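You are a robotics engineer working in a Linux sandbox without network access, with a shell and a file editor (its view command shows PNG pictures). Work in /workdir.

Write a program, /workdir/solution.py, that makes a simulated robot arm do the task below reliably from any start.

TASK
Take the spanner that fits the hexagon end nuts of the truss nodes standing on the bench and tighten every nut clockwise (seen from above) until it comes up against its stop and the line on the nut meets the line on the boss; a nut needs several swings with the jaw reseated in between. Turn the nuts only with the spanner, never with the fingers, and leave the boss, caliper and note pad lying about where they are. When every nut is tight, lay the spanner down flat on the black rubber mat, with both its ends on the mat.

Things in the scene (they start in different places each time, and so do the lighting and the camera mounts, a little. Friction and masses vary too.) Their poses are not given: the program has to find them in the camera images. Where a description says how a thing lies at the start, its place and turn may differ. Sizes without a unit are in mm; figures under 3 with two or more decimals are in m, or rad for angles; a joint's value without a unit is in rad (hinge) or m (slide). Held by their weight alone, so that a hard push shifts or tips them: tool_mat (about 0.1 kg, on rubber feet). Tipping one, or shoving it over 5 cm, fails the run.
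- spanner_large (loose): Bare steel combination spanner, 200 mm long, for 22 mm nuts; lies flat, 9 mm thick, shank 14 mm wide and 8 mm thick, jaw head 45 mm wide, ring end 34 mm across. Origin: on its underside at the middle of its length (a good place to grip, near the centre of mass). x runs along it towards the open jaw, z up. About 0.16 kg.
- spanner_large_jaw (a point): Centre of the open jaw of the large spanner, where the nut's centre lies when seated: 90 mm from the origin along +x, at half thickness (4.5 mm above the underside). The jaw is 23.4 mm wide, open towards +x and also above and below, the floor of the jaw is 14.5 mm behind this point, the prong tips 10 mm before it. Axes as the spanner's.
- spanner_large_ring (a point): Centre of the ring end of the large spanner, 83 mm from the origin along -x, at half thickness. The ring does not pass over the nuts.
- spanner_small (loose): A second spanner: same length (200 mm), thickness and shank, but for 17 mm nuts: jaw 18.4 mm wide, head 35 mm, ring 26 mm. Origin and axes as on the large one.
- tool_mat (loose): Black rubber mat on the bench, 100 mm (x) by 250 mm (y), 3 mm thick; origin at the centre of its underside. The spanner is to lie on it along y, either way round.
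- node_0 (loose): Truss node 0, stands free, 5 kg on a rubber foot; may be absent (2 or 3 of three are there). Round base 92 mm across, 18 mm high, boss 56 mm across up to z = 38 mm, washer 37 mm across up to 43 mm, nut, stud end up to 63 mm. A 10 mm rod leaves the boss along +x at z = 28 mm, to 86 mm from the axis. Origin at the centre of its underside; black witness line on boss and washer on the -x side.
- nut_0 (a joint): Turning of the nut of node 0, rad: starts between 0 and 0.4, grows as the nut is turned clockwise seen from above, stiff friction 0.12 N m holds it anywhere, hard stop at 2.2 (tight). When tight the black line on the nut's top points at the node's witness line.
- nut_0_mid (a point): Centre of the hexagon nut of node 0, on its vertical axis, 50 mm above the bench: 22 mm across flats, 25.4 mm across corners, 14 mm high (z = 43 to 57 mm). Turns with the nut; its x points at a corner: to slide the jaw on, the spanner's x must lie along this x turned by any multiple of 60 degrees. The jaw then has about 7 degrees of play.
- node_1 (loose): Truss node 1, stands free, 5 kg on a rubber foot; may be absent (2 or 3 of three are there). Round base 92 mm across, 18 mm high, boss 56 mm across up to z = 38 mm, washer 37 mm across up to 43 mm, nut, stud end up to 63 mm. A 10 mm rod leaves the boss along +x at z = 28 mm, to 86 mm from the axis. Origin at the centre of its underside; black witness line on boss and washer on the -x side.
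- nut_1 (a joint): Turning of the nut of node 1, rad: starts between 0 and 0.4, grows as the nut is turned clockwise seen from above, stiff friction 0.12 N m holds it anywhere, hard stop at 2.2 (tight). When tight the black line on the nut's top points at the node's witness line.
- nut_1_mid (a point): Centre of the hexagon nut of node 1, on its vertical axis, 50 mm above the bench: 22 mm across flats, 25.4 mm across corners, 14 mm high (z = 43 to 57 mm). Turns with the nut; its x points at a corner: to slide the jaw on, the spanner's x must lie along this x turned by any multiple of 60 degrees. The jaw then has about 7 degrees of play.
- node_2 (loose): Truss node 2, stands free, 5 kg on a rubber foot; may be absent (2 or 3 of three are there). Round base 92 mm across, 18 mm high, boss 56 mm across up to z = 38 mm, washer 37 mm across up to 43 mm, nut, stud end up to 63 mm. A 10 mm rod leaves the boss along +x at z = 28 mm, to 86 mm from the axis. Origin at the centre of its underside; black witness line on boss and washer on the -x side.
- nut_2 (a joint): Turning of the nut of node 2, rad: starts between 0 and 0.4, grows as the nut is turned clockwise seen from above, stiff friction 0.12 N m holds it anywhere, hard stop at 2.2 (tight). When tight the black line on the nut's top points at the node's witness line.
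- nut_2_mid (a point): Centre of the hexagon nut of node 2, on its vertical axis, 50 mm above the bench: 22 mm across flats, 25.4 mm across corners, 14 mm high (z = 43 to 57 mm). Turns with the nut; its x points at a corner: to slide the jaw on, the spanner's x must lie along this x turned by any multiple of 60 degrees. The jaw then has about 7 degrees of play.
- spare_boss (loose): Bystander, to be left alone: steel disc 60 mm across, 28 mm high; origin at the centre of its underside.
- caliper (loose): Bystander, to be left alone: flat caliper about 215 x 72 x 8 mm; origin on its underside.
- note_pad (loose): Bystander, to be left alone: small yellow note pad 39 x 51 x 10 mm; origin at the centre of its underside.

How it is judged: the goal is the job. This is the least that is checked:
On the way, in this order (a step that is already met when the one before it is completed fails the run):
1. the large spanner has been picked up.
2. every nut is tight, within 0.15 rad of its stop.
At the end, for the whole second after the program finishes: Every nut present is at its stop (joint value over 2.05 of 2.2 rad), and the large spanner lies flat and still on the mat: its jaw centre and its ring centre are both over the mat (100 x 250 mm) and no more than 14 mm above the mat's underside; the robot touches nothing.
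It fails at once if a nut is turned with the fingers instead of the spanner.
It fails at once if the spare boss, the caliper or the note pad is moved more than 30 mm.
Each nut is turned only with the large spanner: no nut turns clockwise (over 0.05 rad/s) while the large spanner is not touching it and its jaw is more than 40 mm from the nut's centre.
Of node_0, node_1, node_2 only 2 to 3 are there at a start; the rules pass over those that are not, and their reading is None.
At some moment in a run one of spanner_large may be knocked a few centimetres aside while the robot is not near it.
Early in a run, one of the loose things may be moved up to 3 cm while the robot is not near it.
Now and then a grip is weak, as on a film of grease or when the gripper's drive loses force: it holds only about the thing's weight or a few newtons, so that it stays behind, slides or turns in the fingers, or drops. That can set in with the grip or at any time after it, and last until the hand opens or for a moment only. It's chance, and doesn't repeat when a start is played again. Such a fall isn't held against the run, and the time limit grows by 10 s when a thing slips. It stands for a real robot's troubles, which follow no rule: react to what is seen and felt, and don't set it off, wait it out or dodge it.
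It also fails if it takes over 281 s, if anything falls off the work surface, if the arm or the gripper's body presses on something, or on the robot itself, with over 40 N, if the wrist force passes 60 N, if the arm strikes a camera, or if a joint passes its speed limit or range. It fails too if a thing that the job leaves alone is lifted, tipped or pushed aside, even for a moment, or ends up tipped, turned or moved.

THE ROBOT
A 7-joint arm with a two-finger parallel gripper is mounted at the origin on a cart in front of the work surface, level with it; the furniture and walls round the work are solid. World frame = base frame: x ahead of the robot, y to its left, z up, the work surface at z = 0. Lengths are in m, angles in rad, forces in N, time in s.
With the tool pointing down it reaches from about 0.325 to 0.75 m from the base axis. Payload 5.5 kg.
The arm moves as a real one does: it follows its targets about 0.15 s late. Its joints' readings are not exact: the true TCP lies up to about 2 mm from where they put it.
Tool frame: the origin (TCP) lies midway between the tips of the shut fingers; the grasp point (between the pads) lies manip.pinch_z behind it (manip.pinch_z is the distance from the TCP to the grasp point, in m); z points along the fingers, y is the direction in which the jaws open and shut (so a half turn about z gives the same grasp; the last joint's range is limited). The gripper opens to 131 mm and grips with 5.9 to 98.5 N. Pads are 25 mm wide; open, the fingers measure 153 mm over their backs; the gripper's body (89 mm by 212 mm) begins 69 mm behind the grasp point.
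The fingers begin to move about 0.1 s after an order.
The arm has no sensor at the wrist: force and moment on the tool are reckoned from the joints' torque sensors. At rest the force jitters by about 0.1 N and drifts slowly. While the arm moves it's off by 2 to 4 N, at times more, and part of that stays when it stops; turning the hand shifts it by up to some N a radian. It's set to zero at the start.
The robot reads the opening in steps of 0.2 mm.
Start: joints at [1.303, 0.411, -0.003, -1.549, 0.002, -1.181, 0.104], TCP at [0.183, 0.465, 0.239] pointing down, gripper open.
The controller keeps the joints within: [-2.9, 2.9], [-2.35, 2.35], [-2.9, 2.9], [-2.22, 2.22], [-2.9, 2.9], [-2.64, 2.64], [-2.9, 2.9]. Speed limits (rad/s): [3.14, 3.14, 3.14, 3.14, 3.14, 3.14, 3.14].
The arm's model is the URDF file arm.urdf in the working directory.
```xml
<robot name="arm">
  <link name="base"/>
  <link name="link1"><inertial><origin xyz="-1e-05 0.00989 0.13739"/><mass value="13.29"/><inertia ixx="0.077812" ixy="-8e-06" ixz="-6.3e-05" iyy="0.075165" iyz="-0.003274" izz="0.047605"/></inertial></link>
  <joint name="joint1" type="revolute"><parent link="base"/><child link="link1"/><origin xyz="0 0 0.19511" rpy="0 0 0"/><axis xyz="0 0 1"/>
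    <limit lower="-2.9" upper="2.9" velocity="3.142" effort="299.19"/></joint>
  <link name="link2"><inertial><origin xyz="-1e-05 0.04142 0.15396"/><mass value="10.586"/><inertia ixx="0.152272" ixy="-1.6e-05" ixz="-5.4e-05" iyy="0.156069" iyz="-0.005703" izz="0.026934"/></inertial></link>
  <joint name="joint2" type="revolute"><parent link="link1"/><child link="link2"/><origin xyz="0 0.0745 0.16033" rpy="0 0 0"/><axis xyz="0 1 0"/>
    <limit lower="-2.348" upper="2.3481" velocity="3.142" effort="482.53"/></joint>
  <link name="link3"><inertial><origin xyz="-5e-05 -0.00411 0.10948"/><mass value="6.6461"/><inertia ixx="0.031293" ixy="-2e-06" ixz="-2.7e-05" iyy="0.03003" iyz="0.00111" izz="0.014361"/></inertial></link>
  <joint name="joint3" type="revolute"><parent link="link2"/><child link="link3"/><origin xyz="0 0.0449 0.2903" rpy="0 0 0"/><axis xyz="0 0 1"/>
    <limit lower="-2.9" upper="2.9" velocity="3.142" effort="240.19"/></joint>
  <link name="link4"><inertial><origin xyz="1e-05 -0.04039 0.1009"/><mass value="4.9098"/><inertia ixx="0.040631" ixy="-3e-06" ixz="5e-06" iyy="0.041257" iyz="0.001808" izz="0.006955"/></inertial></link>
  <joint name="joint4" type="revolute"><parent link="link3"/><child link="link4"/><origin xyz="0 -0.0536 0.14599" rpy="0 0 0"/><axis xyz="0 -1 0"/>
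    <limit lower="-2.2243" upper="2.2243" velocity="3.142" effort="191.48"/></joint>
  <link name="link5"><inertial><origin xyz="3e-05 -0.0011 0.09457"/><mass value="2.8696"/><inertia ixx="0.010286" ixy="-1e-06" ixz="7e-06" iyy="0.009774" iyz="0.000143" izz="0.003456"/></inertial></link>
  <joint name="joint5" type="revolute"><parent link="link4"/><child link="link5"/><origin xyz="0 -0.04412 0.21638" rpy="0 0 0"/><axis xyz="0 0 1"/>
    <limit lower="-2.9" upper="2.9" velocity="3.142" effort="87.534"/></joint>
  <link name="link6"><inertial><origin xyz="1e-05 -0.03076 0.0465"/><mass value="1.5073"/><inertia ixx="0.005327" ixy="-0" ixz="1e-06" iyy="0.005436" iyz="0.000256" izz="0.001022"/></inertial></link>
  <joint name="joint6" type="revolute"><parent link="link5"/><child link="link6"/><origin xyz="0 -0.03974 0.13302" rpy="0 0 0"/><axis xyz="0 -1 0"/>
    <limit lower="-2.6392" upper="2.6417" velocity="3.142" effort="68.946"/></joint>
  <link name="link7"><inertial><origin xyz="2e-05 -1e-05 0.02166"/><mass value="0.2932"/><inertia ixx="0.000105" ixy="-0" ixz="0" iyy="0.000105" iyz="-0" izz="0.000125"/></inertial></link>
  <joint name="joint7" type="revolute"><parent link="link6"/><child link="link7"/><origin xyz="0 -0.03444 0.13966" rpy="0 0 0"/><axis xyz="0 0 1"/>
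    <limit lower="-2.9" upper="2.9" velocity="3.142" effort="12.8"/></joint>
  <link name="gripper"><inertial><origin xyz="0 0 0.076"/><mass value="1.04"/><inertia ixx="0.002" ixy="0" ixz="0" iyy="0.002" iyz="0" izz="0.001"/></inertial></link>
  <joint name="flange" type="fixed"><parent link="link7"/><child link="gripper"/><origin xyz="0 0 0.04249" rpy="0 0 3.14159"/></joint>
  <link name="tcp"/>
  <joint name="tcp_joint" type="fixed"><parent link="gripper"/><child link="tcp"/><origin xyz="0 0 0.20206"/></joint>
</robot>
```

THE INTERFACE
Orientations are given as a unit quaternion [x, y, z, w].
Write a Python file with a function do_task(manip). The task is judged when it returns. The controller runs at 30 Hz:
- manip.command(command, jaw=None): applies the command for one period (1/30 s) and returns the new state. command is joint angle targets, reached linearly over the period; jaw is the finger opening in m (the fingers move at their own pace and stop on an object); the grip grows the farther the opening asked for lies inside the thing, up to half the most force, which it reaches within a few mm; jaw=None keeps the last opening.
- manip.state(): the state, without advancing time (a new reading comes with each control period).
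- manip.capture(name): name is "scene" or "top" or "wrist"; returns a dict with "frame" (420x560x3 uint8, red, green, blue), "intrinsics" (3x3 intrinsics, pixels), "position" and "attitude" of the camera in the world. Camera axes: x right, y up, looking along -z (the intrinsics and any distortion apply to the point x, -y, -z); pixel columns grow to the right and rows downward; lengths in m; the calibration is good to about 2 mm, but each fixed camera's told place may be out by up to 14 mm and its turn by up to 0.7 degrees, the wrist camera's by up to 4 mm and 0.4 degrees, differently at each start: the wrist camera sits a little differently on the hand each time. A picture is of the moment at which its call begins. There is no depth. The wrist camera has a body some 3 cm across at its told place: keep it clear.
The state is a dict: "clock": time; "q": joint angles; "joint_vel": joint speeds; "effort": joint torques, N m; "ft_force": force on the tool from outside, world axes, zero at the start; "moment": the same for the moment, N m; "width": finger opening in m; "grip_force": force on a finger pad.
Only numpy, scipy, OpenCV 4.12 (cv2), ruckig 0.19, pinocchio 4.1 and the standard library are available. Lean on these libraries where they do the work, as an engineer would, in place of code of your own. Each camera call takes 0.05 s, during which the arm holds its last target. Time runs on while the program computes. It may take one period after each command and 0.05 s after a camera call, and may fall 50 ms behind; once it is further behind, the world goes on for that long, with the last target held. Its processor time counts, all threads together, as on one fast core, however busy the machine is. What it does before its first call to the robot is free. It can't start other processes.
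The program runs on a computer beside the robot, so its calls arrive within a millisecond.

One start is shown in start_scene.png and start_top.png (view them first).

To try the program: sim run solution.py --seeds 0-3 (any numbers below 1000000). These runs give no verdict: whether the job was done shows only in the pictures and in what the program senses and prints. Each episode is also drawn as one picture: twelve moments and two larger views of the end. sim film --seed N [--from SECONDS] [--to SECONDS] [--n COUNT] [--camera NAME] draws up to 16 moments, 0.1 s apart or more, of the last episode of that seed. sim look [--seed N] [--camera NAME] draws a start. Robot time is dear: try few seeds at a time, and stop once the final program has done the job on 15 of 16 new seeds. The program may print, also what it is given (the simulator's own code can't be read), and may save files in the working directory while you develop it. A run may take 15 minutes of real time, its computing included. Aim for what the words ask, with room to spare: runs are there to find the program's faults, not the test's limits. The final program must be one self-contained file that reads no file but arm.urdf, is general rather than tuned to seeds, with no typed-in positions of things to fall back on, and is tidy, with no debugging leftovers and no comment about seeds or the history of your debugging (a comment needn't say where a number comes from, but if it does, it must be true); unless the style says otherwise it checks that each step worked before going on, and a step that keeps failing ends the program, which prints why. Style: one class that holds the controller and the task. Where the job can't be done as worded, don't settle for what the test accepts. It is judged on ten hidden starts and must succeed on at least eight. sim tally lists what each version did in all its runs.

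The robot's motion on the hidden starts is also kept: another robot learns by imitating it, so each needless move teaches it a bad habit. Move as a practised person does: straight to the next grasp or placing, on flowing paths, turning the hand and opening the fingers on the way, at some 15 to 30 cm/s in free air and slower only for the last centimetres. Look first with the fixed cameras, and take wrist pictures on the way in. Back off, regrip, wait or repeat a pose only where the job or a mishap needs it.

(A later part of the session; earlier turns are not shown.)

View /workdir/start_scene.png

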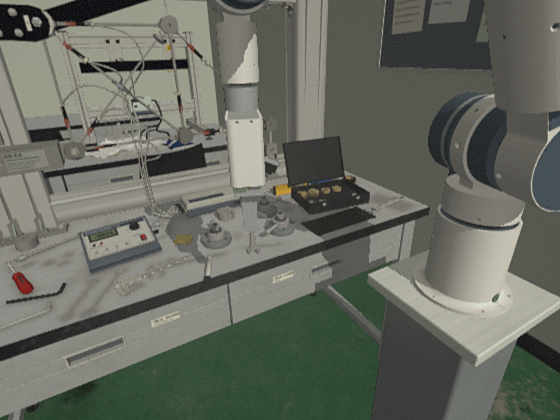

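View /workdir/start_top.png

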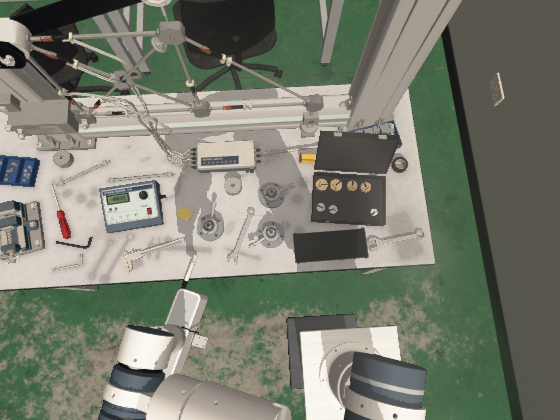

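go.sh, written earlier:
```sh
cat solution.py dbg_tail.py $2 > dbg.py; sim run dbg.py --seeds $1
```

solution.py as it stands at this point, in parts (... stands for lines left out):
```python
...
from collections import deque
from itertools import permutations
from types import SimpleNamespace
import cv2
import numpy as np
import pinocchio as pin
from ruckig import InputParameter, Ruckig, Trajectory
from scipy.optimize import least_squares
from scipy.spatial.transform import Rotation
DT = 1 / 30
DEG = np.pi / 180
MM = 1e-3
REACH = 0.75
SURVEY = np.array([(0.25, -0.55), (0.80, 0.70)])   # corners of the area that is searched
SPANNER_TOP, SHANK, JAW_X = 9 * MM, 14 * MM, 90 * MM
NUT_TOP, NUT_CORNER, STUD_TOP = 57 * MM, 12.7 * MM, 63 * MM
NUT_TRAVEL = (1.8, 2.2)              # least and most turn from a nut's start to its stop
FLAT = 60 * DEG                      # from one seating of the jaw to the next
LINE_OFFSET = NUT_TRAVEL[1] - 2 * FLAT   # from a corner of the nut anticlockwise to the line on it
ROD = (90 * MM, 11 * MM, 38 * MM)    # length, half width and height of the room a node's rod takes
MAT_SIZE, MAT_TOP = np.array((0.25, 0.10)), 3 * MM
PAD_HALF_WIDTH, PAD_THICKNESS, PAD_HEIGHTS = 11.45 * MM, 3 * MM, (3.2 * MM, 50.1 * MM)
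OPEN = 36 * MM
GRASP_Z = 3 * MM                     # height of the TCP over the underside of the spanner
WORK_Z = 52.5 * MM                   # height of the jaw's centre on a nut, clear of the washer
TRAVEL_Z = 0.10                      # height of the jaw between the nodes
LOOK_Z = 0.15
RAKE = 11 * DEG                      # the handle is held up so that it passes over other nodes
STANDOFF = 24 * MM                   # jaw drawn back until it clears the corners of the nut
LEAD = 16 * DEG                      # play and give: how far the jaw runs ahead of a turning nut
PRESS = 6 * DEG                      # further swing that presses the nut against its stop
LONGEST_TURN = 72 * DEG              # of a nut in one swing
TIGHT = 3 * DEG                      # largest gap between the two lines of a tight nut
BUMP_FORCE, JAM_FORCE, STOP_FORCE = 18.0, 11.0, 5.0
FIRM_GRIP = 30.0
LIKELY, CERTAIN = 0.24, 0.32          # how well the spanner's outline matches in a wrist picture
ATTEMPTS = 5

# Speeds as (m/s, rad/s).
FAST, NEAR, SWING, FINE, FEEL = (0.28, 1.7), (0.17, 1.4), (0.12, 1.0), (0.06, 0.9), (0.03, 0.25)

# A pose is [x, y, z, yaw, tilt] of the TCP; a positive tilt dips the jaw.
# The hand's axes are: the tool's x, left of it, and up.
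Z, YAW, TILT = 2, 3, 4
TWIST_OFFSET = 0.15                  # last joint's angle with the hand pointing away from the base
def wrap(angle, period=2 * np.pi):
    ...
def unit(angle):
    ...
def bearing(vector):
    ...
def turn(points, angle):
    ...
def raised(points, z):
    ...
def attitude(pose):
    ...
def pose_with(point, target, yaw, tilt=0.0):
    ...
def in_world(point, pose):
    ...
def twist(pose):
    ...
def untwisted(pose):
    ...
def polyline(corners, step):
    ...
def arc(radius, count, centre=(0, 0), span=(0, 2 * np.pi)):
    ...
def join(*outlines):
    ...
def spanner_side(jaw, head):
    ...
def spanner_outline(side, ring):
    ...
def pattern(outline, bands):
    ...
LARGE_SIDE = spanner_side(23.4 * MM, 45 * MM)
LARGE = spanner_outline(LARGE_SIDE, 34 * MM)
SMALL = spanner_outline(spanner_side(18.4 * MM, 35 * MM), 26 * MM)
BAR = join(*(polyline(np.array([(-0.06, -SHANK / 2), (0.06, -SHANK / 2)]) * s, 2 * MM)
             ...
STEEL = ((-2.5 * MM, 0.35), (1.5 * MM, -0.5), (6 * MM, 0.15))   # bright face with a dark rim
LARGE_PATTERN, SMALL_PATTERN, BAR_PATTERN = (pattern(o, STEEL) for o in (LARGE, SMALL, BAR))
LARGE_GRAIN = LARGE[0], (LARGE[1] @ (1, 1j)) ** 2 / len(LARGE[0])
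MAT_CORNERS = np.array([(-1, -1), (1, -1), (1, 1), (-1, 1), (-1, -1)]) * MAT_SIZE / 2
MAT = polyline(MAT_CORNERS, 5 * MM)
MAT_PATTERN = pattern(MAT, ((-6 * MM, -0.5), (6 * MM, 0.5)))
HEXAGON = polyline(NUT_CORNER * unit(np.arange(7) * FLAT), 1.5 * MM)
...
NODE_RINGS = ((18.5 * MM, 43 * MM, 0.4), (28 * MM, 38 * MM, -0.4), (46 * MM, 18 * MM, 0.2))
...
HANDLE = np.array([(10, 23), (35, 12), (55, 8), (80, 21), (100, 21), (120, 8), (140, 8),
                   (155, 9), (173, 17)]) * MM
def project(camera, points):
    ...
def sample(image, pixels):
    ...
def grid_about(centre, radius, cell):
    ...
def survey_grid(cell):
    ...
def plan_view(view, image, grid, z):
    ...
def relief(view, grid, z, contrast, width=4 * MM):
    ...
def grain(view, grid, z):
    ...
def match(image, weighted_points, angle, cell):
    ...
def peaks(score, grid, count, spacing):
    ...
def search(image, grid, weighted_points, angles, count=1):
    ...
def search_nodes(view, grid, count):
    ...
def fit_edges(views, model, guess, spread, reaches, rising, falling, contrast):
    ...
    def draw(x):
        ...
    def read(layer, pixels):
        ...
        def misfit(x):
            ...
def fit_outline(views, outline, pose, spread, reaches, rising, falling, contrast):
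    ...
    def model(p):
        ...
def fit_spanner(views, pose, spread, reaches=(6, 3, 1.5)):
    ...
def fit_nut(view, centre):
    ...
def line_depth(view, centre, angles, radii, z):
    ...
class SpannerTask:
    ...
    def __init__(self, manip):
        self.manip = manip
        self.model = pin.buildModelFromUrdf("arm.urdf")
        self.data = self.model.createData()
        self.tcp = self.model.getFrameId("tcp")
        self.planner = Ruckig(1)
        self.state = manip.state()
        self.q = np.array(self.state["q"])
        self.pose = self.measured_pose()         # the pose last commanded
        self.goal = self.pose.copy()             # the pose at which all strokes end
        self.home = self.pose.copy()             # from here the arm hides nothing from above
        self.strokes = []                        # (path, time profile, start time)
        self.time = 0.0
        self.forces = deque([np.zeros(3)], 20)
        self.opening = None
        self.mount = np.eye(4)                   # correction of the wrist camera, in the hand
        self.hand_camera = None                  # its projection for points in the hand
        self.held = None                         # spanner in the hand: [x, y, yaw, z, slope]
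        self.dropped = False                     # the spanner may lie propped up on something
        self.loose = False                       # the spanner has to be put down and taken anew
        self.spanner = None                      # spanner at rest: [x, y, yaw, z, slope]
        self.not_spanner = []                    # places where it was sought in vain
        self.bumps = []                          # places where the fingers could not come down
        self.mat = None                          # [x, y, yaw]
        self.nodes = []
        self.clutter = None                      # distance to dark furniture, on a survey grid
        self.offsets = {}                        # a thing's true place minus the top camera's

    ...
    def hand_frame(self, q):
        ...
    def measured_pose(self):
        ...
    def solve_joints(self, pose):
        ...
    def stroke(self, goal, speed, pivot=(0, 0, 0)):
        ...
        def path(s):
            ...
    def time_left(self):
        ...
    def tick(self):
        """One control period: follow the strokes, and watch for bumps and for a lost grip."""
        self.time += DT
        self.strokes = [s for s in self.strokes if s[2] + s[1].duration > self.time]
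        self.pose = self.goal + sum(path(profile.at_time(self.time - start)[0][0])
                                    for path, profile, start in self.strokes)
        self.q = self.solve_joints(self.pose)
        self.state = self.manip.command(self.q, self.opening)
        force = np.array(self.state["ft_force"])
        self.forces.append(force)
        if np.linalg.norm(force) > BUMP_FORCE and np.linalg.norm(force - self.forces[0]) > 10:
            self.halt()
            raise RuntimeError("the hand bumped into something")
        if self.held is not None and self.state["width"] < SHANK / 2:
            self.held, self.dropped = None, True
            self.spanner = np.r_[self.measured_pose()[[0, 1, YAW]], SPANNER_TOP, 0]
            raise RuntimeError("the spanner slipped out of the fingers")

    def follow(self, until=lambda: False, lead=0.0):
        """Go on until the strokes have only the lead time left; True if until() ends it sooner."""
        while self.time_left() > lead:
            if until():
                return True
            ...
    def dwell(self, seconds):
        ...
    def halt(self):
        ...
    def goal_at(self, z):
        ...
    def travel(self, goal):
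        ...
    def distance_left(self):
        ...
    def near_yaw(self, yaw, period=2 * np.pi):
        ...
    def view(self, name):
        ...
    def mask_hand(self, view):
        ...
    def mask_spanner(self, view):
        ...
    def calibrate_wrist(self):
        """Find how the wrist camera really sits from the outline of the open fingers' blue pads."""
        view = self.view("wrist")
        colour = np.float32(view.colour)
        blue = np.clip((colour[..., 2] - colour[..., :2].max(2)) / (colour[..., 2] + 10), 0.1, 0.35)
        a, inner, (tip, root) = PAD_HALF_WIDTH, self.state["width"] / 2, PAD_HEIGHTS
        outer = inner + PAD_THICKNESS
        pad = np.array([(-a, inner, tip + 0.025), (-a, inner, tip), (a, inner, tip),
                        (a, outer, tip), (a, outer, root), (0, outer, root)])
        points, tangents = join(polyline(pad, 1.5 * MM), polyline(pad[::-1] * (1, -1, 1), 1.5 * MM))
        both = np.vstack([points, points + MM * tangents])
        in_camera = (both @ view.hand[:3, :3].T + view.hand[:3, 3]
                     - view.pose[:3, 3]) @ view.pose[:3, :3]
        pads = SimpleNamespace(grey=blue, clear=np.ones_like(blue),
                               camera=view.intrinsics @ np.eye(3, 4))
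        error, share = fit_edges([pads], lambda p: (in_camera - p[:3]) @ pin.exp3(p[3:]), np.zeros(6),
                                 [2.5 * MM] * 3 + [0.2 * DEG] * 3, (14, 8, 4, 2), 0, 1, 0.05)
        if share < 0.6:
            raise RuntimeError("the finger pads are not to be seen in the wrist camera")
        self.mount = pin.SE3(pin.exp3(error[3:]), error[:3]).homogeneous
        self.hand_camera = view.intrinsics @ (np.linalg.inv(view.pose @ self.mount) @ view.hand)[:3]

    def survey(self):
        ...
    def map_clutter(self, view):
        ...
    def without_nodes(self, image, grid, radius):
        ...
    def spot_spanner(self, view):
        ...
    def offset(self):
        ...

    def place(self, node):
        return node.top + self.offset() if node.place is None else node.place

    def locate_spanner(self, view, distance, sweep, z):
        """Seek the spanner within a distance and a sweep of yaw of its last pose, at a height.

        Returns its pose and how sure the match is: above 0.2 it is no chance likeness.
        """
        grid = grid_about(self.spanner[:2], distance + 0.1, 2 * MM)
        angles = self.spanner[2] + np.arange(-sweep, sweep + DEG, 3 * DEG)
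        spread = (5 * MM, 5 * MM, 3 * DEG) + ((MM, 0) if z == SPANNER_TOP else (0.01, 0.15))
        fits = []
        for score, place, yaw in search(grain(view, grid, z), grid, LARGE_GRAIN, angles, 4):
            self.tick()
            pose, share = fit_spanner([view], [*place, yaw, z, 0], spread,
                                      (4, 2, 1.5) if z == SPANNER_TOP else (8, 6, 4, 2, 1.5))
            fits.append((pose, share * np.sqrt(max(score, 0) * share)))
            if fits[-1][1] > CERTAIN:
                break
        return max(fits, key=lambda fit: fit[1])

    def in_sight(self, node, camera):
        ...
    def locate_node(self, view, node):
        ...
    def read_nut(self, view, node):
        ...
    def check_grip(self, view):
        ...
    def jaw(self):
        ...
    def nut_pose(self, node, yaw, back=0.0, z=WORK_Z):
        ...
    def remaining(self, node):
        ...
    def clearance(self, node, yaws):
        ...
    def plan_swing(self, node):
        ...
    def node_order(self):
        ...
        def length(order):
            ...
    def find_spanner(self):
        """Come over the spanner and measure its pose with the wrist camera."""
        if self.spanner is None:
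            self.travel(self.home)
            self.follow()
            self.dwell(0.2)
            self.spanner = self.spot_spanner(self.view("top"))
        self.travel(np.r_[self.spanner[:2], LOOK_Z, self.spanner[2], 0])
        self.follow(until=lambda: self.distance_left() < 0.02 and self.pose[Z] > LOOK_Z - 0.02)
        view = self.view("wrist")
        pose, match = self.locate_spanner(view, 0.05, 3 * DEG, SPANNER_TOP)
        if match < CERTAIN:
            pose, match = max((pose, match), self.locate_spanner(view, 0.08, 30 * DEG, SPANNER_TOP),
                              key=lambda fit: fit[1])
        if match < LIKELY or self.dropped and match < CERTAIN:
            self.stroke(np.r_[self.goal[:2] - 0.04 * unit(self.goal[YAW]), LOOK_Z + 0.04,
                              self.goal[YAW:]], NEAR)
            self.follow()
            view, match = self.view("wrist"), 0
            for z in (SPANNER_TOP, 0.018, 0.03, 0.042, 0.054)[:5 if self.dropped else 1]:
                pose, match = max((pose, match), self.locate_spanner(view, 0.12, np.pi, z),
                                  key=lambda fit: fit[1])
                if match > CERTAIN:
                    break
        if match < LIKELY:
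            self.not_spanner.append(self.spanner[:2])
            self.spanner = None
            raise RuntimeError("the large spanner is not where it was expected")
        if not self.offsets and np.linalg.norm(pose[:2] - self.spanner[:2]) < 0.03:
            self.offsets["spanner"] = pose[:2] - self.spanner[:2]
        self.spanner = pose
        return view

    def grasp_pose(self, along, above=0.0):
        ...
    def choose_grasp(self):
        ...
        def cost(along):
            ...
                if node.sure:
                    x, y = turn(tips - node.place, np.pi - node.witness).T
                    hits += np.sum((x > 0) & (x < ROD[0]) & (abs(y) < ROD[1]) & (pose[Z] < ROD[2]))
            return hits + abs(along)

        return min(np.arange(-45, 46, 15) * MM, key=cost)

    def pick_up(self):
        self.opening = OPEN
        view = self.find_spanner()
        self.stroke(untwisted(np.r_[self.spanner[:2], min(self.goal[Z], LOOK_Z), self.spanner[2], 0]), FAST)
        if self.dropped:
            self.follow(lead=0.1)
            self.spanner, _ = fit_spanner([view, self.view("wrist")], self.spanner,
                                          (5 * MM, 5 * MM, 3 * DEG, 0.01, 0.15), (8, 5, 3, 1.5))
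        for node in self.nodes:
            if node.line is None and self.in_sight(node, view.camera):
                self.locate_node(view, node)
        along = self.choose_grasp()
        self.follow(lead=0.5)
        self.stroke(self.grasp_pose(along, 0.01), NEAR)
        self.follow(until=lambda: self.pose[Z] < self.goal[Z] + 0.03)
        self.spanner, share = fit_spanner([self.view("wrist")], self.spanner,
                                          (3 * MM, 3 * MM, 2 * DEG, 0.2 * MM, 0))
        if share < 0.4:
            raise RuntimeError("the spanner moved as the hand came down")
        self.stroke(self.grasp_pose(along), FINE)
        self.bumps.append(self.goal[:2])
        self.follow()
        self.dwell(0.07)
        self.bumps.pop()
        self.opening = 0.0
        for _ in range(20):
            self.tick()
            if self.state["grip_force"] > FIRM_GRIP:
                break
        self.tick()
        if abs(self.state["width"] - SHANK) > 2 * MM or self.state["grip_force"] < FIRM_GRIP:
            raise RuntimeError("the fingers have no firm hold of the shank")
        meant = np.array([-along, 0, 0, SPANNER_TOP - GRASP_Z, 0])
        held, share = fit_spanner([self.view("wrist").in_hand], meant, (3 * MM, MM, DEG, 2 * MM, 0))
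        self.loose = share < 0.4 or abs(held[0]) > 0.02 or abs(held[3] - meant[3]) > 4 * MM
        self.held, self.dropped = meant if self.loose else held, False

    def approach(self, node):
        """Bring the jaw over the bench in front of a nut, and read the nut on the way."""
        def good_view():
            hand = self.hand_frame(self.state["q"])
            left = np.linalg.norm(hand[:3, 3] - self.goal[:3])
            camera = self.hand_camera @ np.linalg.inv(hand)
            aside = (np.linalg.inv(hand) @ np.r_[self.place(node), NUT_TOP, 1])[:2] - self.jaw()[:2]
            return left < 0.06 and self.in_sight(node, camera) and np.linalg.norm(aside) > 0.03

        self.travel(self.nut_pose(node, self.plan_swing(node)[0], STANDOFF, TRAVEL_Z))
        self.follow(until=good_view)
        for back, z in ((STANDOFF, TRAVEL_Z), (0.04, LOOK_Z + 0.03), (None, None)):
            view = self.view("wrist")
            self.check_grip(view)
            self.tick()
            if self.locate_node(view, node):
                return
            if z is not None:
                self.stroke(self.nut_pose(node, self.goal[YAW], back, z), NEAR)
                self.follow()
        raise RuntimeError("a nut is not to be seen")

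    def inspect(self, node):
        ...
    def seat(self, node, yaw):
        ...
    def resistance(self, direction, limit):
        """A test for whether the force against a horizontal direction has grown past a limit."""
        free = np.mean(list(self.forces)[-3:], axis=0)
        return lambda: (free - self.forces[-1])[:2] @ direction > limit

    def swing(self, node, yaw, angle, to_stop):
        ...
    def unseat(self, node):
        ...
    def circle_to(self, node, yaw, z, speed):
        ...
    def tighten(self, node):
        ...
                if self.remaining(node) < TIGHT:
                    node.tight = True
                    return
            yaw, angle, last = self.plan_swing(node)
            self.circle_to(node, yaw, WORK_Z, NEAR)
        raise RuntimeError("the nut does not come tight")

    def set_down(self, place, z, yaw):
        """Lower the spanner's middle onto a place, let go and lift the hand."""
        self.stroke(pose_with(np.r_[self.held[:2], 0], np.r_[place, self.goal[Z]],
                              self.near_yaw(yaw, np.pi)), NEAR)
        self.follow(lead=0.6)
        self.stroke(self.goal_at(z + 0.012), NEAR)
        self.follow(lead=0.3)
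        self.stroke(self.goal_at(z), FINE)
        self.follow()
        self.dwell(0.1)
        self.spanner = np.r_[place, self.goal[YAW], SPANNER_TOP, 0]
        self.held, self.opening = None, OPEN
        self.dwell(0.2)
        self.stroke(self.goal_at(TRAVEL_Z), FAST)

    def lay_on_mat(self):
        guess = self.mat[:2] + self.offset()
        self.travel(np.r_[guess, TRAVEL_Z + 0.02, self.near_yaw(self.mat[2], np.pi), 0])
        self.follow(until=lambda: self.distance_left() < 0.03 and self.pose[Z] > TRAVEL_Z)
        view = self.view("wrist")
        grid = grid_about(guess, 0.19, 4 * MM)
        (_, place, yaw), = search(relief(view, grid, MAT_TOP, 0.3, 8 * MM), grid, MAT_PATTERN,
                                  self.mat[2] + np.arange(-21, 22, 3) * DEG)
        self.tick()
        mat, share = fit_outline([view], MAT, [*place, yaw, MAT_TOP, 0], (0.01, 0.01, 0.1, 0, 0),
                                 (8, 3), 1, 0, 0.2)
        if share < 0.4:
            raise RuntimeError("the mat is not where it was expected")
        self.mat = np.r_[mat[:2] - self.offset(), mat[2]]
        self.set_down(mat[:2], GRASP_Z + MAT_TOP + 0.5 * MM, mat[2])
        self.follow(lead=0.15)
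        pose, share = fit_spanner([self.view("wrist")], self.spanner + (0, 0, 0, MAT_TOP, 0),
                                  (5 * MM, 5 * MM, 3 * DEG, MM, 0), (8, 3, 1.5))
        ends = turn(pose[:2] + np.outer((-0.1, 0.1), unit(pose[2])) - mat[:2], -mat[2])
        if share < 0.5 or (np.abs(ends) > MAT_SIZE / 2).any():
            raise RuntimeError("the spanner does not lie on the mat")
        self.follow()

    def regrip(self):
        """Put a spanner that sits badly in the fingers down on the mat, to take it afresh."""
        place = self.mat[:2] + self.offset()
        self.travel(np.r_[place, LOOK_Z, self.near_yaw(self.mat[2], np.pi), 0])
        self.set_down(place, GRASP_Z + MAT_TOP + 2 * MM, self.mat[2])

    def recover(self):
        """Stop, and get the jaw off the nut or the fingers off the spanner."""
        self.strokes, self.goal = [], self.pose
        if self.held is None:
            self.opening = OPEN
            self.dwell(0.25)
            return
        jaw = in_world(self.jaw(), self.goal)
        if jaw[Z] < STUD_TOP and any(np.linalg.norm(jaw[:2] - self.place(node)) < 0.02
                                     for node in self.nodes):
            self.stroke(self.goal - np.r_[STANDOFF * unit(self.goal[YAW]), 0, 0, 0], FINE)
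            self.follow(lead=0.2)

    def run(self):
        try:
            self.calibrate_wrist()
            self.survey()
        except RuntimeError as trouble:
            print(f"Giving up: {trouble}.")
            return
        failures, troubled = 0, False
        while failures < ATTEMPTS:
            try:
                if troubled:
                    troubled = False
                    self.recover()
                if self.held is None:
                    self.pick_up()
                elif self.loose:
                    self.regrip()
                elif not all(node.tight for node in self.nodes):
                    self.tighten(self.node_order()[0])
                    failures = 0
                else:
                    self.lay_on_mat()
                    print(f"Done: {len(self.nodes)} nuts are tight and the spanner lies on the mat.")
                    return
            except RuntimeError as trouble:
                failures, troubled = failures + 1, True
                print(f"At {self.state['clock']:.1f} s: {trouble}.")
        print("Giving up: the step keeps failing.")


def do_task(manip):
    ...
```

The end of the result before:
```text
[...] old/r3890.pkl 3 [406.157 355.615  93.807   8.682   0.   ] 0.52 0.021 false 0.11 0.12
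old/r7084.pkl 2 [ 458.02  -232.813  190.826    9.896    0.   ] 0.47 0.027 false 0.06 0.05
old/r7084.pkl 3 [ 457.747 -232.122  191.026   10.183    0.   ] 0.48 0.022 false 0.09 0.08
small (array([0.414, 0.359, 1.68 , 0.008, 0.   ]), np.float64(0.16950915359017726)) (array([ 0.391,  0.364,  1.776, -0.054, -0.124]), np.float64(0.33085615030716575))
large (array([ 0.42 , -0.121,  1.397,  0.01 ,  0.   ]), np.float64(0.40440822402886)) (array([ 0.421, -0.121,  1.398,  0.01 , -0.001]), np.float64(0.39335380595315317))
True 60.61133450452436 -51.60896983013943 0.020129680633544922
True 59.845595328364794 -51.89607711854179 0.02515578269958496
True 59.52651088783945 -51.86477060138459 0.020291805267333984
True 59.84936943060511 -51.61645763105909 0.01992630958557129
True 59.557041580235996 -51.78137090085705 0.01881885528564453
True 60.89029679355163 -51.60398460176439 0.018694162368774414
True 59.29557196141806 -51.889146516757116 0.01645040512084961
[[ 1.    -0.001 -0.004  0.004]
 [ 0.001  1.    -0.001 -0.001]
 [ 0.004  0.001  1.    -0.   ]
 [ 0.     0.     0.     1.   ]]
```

```bash
cd /workdir; python - <<'E'
s=open('solution.py').read()
def between(a,b,new):
    global s
    i=s.index(a); j=s.index(b,i); s=s[:i]+new+s[j:]
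s=s.replace("LIKELY, CERTAIN = 0.24, 0.32 ","LIKELY, CERTAIN = 0.22, 0.28 ").replace("how sure the match is: above 0.2 it is no chance likeness.","how well it matches.")
s=s.replace("""            fits.append((pose, share * np.sqrt(max(score, 0) * share)))
""","""            on_bench = pose[3] - 0.1 * abs(np.sin(pose[4])) > -0.015
            fits.append((pose, on_bench * share * np.sqrt(max(score, 0) * share)))
""")
s=s.replace("""            raise RuntimeError("the spanner slipped out of the fingers")
""","""            raise RuntimeError("the spanner slipped out of the fingers")
        weak = self.held is not None and not self.loose and self.state["grip_force"] < FIRM_GRIP / 2
        self.weak_for = self.weak_for + DT if weak else 0.0
        if self.weak_for > 0.15:
            self.loose = True
            raise RuntimeError("the grip has gone weak")
""")
s=s.replace("        self.dropped = False   ","        self.weak_for = 0.0\n        self.rest = None                         # where it last lay flat: [x, y, yaw]\n        self.dropped = False   ")
between("        self.travel(np.r_[self.spanner[:2], LOOK_Z","        view = self.view(\"wrist\")\n        pose, match",'''        if np.linalg.norm(self.goal[:2] - self.spanner[:2]) < 0.03 and self.goal[Z] < 0.06:
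            view = self.view("wrist")
            pose, match = self.locate_spanner(view, 0.03, 3 * DEG, SPANNER_TOP)
            if match > CERTAIN and np.linalg.norm(pose[:2] - self.goal[:2]) < 0.012:
                self.spanner = pose
                return view
        self.travel(np.r_[self.spanner[:2], LOOK_Z, self.spanner[2], 0])
        self.follow(until=lambda: self.distance_left() < 0.02 and self.pose[Z] > LOOK_Z - 0.02)
''')
between("    def pick_up","    def approach",'''    def reach_spanner(self):
        """Bring the open fingers round the shank; returns how far from its middle."""
        view = self.find_spanner()
        if self.goal[Z] > 0.06:
            self.stroke(untwisted(np.r_[self.spanner[:2], LOOK_Z, self.spanner[2], 0]), FAST)
        if self.spanner[4] != 0:
            self.follow(lead=0.1)
            self.spanner, _ = fit_spanner([view, self.view("wrist")], self.spanner,
                                          (5 * MM, 5 * MM, 3 * DEG, 0.01, 0.15), (8, 5, 3, 1.5))
        for node in self.nodes:
            if node.line is None and self.in_sight(node, view.camera):
                self.locate_node(view, node)
        along = self.choose_grasp()
        if self.goal[Z] > 0.06:
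            self.follow(lead=0.5)
            self.stroke(self.grasp_pose(along, 0.01), NEAR)
            self.follow(until=lambda: self.pose[Z] < self.goal[Z] + 0.03)
            self.spanner, share = fit_spanner([self.view("wrist")], self.spanner,
                                              (3 * MM, 3 * MM, 2 * DEG, 0.2 * MM, 0))
            if share < 0.35:
                raise RuntimeError("the spanner moved as the hand came down")
        self.stroke(self.grasp_pose(along), FINE)
        self.bumps.append(self.goal[:2])
        self.follow()
        self.dwell(0.07)
        self.bumps.pop()
        return along

    def pick_up(self):
        self.opening = OPEN
        along = self.reach_spanner()
        self.opening = 0.0
        for _ in range(15):
            self.tick()
            if self.state["grip_force"] > FIRM_GRIP:
                break
        self.tick()
        if abs(self.state["width"] - SHANK) > 2 * MM or self.state["grip_force"] < FIRM_GRIP:
            raise RuntimeError("the fingers have no firm hold of the shank")
        meant = np.array([-along, 0, 0, SPANNER_TOP - GRASP_Z, 0])
        held, share = fit_spanner([self.view("wrist").in_hand], meant, (3 * MM, MM, DEG, 2 * MM, 0))
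        self.loose = share < 0.35 or abs(held[0]) > 0.02 or abs(held[3] - meant[3]) > 4.5 * MM
        self.held, self.dropped = meant if self.loose else held, False
        self.rest = None if self.loose or self.goal[TILT] else self.goal

''')
s=s.replace("# where it last lay flat: [x, y, yaw]","# the pose in which it was taken up, if it lay flat")
s=s.replace('''a horizontal direction has grown''','''a direction has grown''').replace("lambda: (free - self.forces[-1])[:2] @ direction > limit","lambda: (free - self.forces[-1])[:len(direction)] @ direction > limit")
between("    def set_down","    def lay_on_mat",'''    def set_down(self, pose):
        """Lower the spanner from above a pose until it lies there, and let go."""
        self.stroke(np.r_[pose[:2], self.goal[Z], pose[YAW:]], NEAR)
        self.follow(lead=0.6)
        self.stroke(self.goal_at(pose[Z] + 0.012), NEAR)
        landed = self.resistance((0, 0, -1), JAM_FORCE)
        if not self.follow(until=landed, lead=0.3):
            self.stroke(pose, FINE)
        if self.follow(until=landed):
            self.halt()
        self.dwell(0.07)
        self.let_go()

    def let_go(self):
        self.spanner = np.r_[in_world(np.r_[self.held[:2], 0], self.goal)[:2], self.goal[YAW],
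                             SPANNER_TOP, 0]
        self.held, self.opening = None, OPEN
        self.dwell(0.2)

    def mat_pose(self):
        """The pose that lays the spanner along the middle of the mat, the nearer way round."""
        target = np.r_[self.mat[:2] + self.offset(), MAT_TOP + GRASP_Z + 0.5 * MM]
        return untwisted(pose_with(np.r_[self.held[:2], 0], target, self.near_yaw(self.mat[2], np.pi)))

''')
between("    def lay_on_mat","    def recover",'''    def lay_on_mat(self):
        over = self.mat_pose()
        self.travel(np.r_[over[:2], TRAVEL_Z + 0.02, over[YAW:]])
        self.follow(until=lambda: self.distance_left() < 0.03 and self.pose[Z] > TRAVEL_Z)
        view = self.view("wrist")
        grid = grid_about(over[:2], 0.19, 4 * MM)
        (_, place, yaw), = search(relief(view, grid, MAT_TOP, 0.3, 8 * MM), grid, MAT_PATTERN,
                                  self.mat[2] + np.arange(-21, 22, 3) * DEG)
        self.tick()
        mat, share = fit_outline([view], MAT, [*place, yaw, MAT_TOP, 0], (0.01, 0.01, 0.1, 0, 0),
                                 (8, 3), 1, 0, 0.2)
        if share < 0.3:
            raise RuntimeError("the mat is not where it was expected")
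        self.mat = np.r_[mat[:2] - self.offset(), mat[2]]
        self.set_down(self.mat_pose())
        self.stroke(self.goal_at(TRAVEL_Z), FAST)
        self.follow()
        pose, match = self.locate_spanner(self.view("wrist"), 0.04, 3 * DEG, SPANNER_TOP)
        ends = turn(pose[:2] + np.outer((-0.1, 0.1), unit(pose[2])) - mat[:2], -mat[2])
        if match < LIKELY or (np.abs(ends) > MAT_SIZE / 2 - 5 * MM).any():
            raise RuntimeError("the spanner does not lie on the mat")

    def regrip(self):
        """Put a spanner that sits badly down, on the mat or where it lay, to take it afresh."""
        spots = [self.mat_pose()] + ([] if self.rest is None else [self.rest])
        spot = min(spots, key=lambda pose: np.linalg.norm(pose[:2] - self.goal[:2]))
        if np.linalg.norm(spot[:2] - self.goal[:2]) > 5 * MM:
            self.travel(np.r_[spot[:2], LOOK_Z, spot[YAW:]])
        if self.goal[Z] > spot[Z] + 0.012:
            self.set_down(spot)
        else:
            self.stroke(spot, FINE)
            self.follow()
            self.let_go()

''')
s=s.replace("ATTEMPTS = 5","ATTEMPTS = 6")
open('solution.py','w').write(s)
E
cat > x2.py <<'E'
# fault injection: the fingers open briefly at chosen phases
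import random
_PH=dict(n=0,t=None,done=0,plan=None)
def _mk(name):
    f=getattr(SpannerTask,name)
    def g(self,*a,**k):
        if _PH['plan'] is None:
            key=int(abs(_L['pics'][1][2]['position'][0])*1e7%1e4); _PH['plan']=list(PLANS.get(key,PLANS[0]))
        if _PH['plan'] and _PH['t'] is None and _PH['plan'][0][0]==name: _PH['t']=self.state['clock']+_PH['plan'].pop(0)[1]
        return f(self,*a,**k)
    setattr(SpannerTask,name,g)
for _n in ('approach','swing','unseat','seat','lay_on_mat'): _mk(_n)
def _inject(t,j):
    if _PH['t'] is not None and t.state['clock']>_PH['t']:
        if t.state['clock']<_PH['t']+.12: _ev('INJECT'); return .017
        if t.state['clock']<_PH['t']+.25: return .017
        _PH['t']=None
    return j
PLANS={0:[('swing',.6)],2219:[('swing',.6),('lay_on_mat',1.)],1039:[('approach',2.),('unseat',.9)],3890:[('approach',1.2),('seat',.1)],7084:[('swing',1.2),('approach',3.5)]}
E
rm -f d/r*; sh go.sh 0-3 x2.py
```

```text
seed 0: ran (27.52 s, 2.09 s of it while the program computed)
  peaks (forces smoothed over 0.04 s; joint_speed as a share of its limit): {'wrist_N': 27.75, 'joint_speed': 0.55}
  printed:
    At 10.9 s: the grip has gone weak.
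    At 11.1 s: the spanner slipped out of the fingers.
    At 23.2 s: the hand bumped into something.
    At 24.4 s: the hand bumped into something.
    At 25.2 s: the hand bumped into something.
    At 26.2 s: the hand bumped into something.
    Giving up: the step keeps failing.
    LOG 2219
seed 1: ran (25.42 s, 2.4 s of it while the program computed)
  peaks (forces smoothed over 0.04 s; joint_speed as a share of its limit): {'wrist_N': 24.82, 'joint_speed': 0.56}
  printed:
    At 8.3 s: the spanner has shifted in the fingers.
    At 8.6 s: the spanner slipped out of the fingers.
    At 11.6 s: the fingers have no firm hold of the shank.
    At 12.9 s: the fingers have no firm hold of the shank.
    At 13.9 s: the hand bumped into something.
    At 24.1 s: the hand bumped into something.
    Giving up: the step keeps failing.
    LOG 1039
seed 2: ran (16.96 s, 1.14 s of it while the program computed)
  peaks (forces smoothed over 0.04 s; joint_speed as a share of its limit): {'wrist_N': 49.71, 'joint_speed': 0.31}
  printed:
    At 5.8 s: the spanner has shifted in the fingers.
    At 6.1 s: the spanner slipped out of the fingers.
    At 15.5 s: the hand bumped into something.
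    At 15.6 s: the hand bumped into something.
    At 15.6 s: the hand bumped into something.
    At 15.7 s: the hand bumped into something.
    Giving up: the step keeps failing.
    LOG 3890
seed 3: ran (73.86 s, 3.27 s of it while the program computed)
  peaks (forces smoothed over 0.04 s; joint_speed as a share of its limit): {'wrist_N': 31.23, 'joint_speed': 0.79}
  printed:
    At 12.5 s: the grip has gone weak.
    At 12.7 s: the spanner slipped out of the fingers.
    At 22.5 s: the grip has gone weak.
    At 22.7 s: the spanner slipped out of the fingers.
    At 61.8 s: the hand bumped into something.
    At 64.0 s: the hand bumped into something.
    At 66.1 s: the hand bumped into something.
    At 68.3 s: the hand bumped into something.
    At 70.4 s: the hand bumped into something.
    At 72.6 s: the hand bumped into something.
    Giving up: the step keeps failing.
    LOG 7084
seed 0 drawn, picture: /workdir/pics/film_29_0.png
seed 1 drawn, picture: /workdir/pics/film_29_1.png
seed 2 drawn, picture: /workdir/pics/film_29_2.png
seed 3 drawn, picture: /workdir/pics/film_29_3.png
4 run
```

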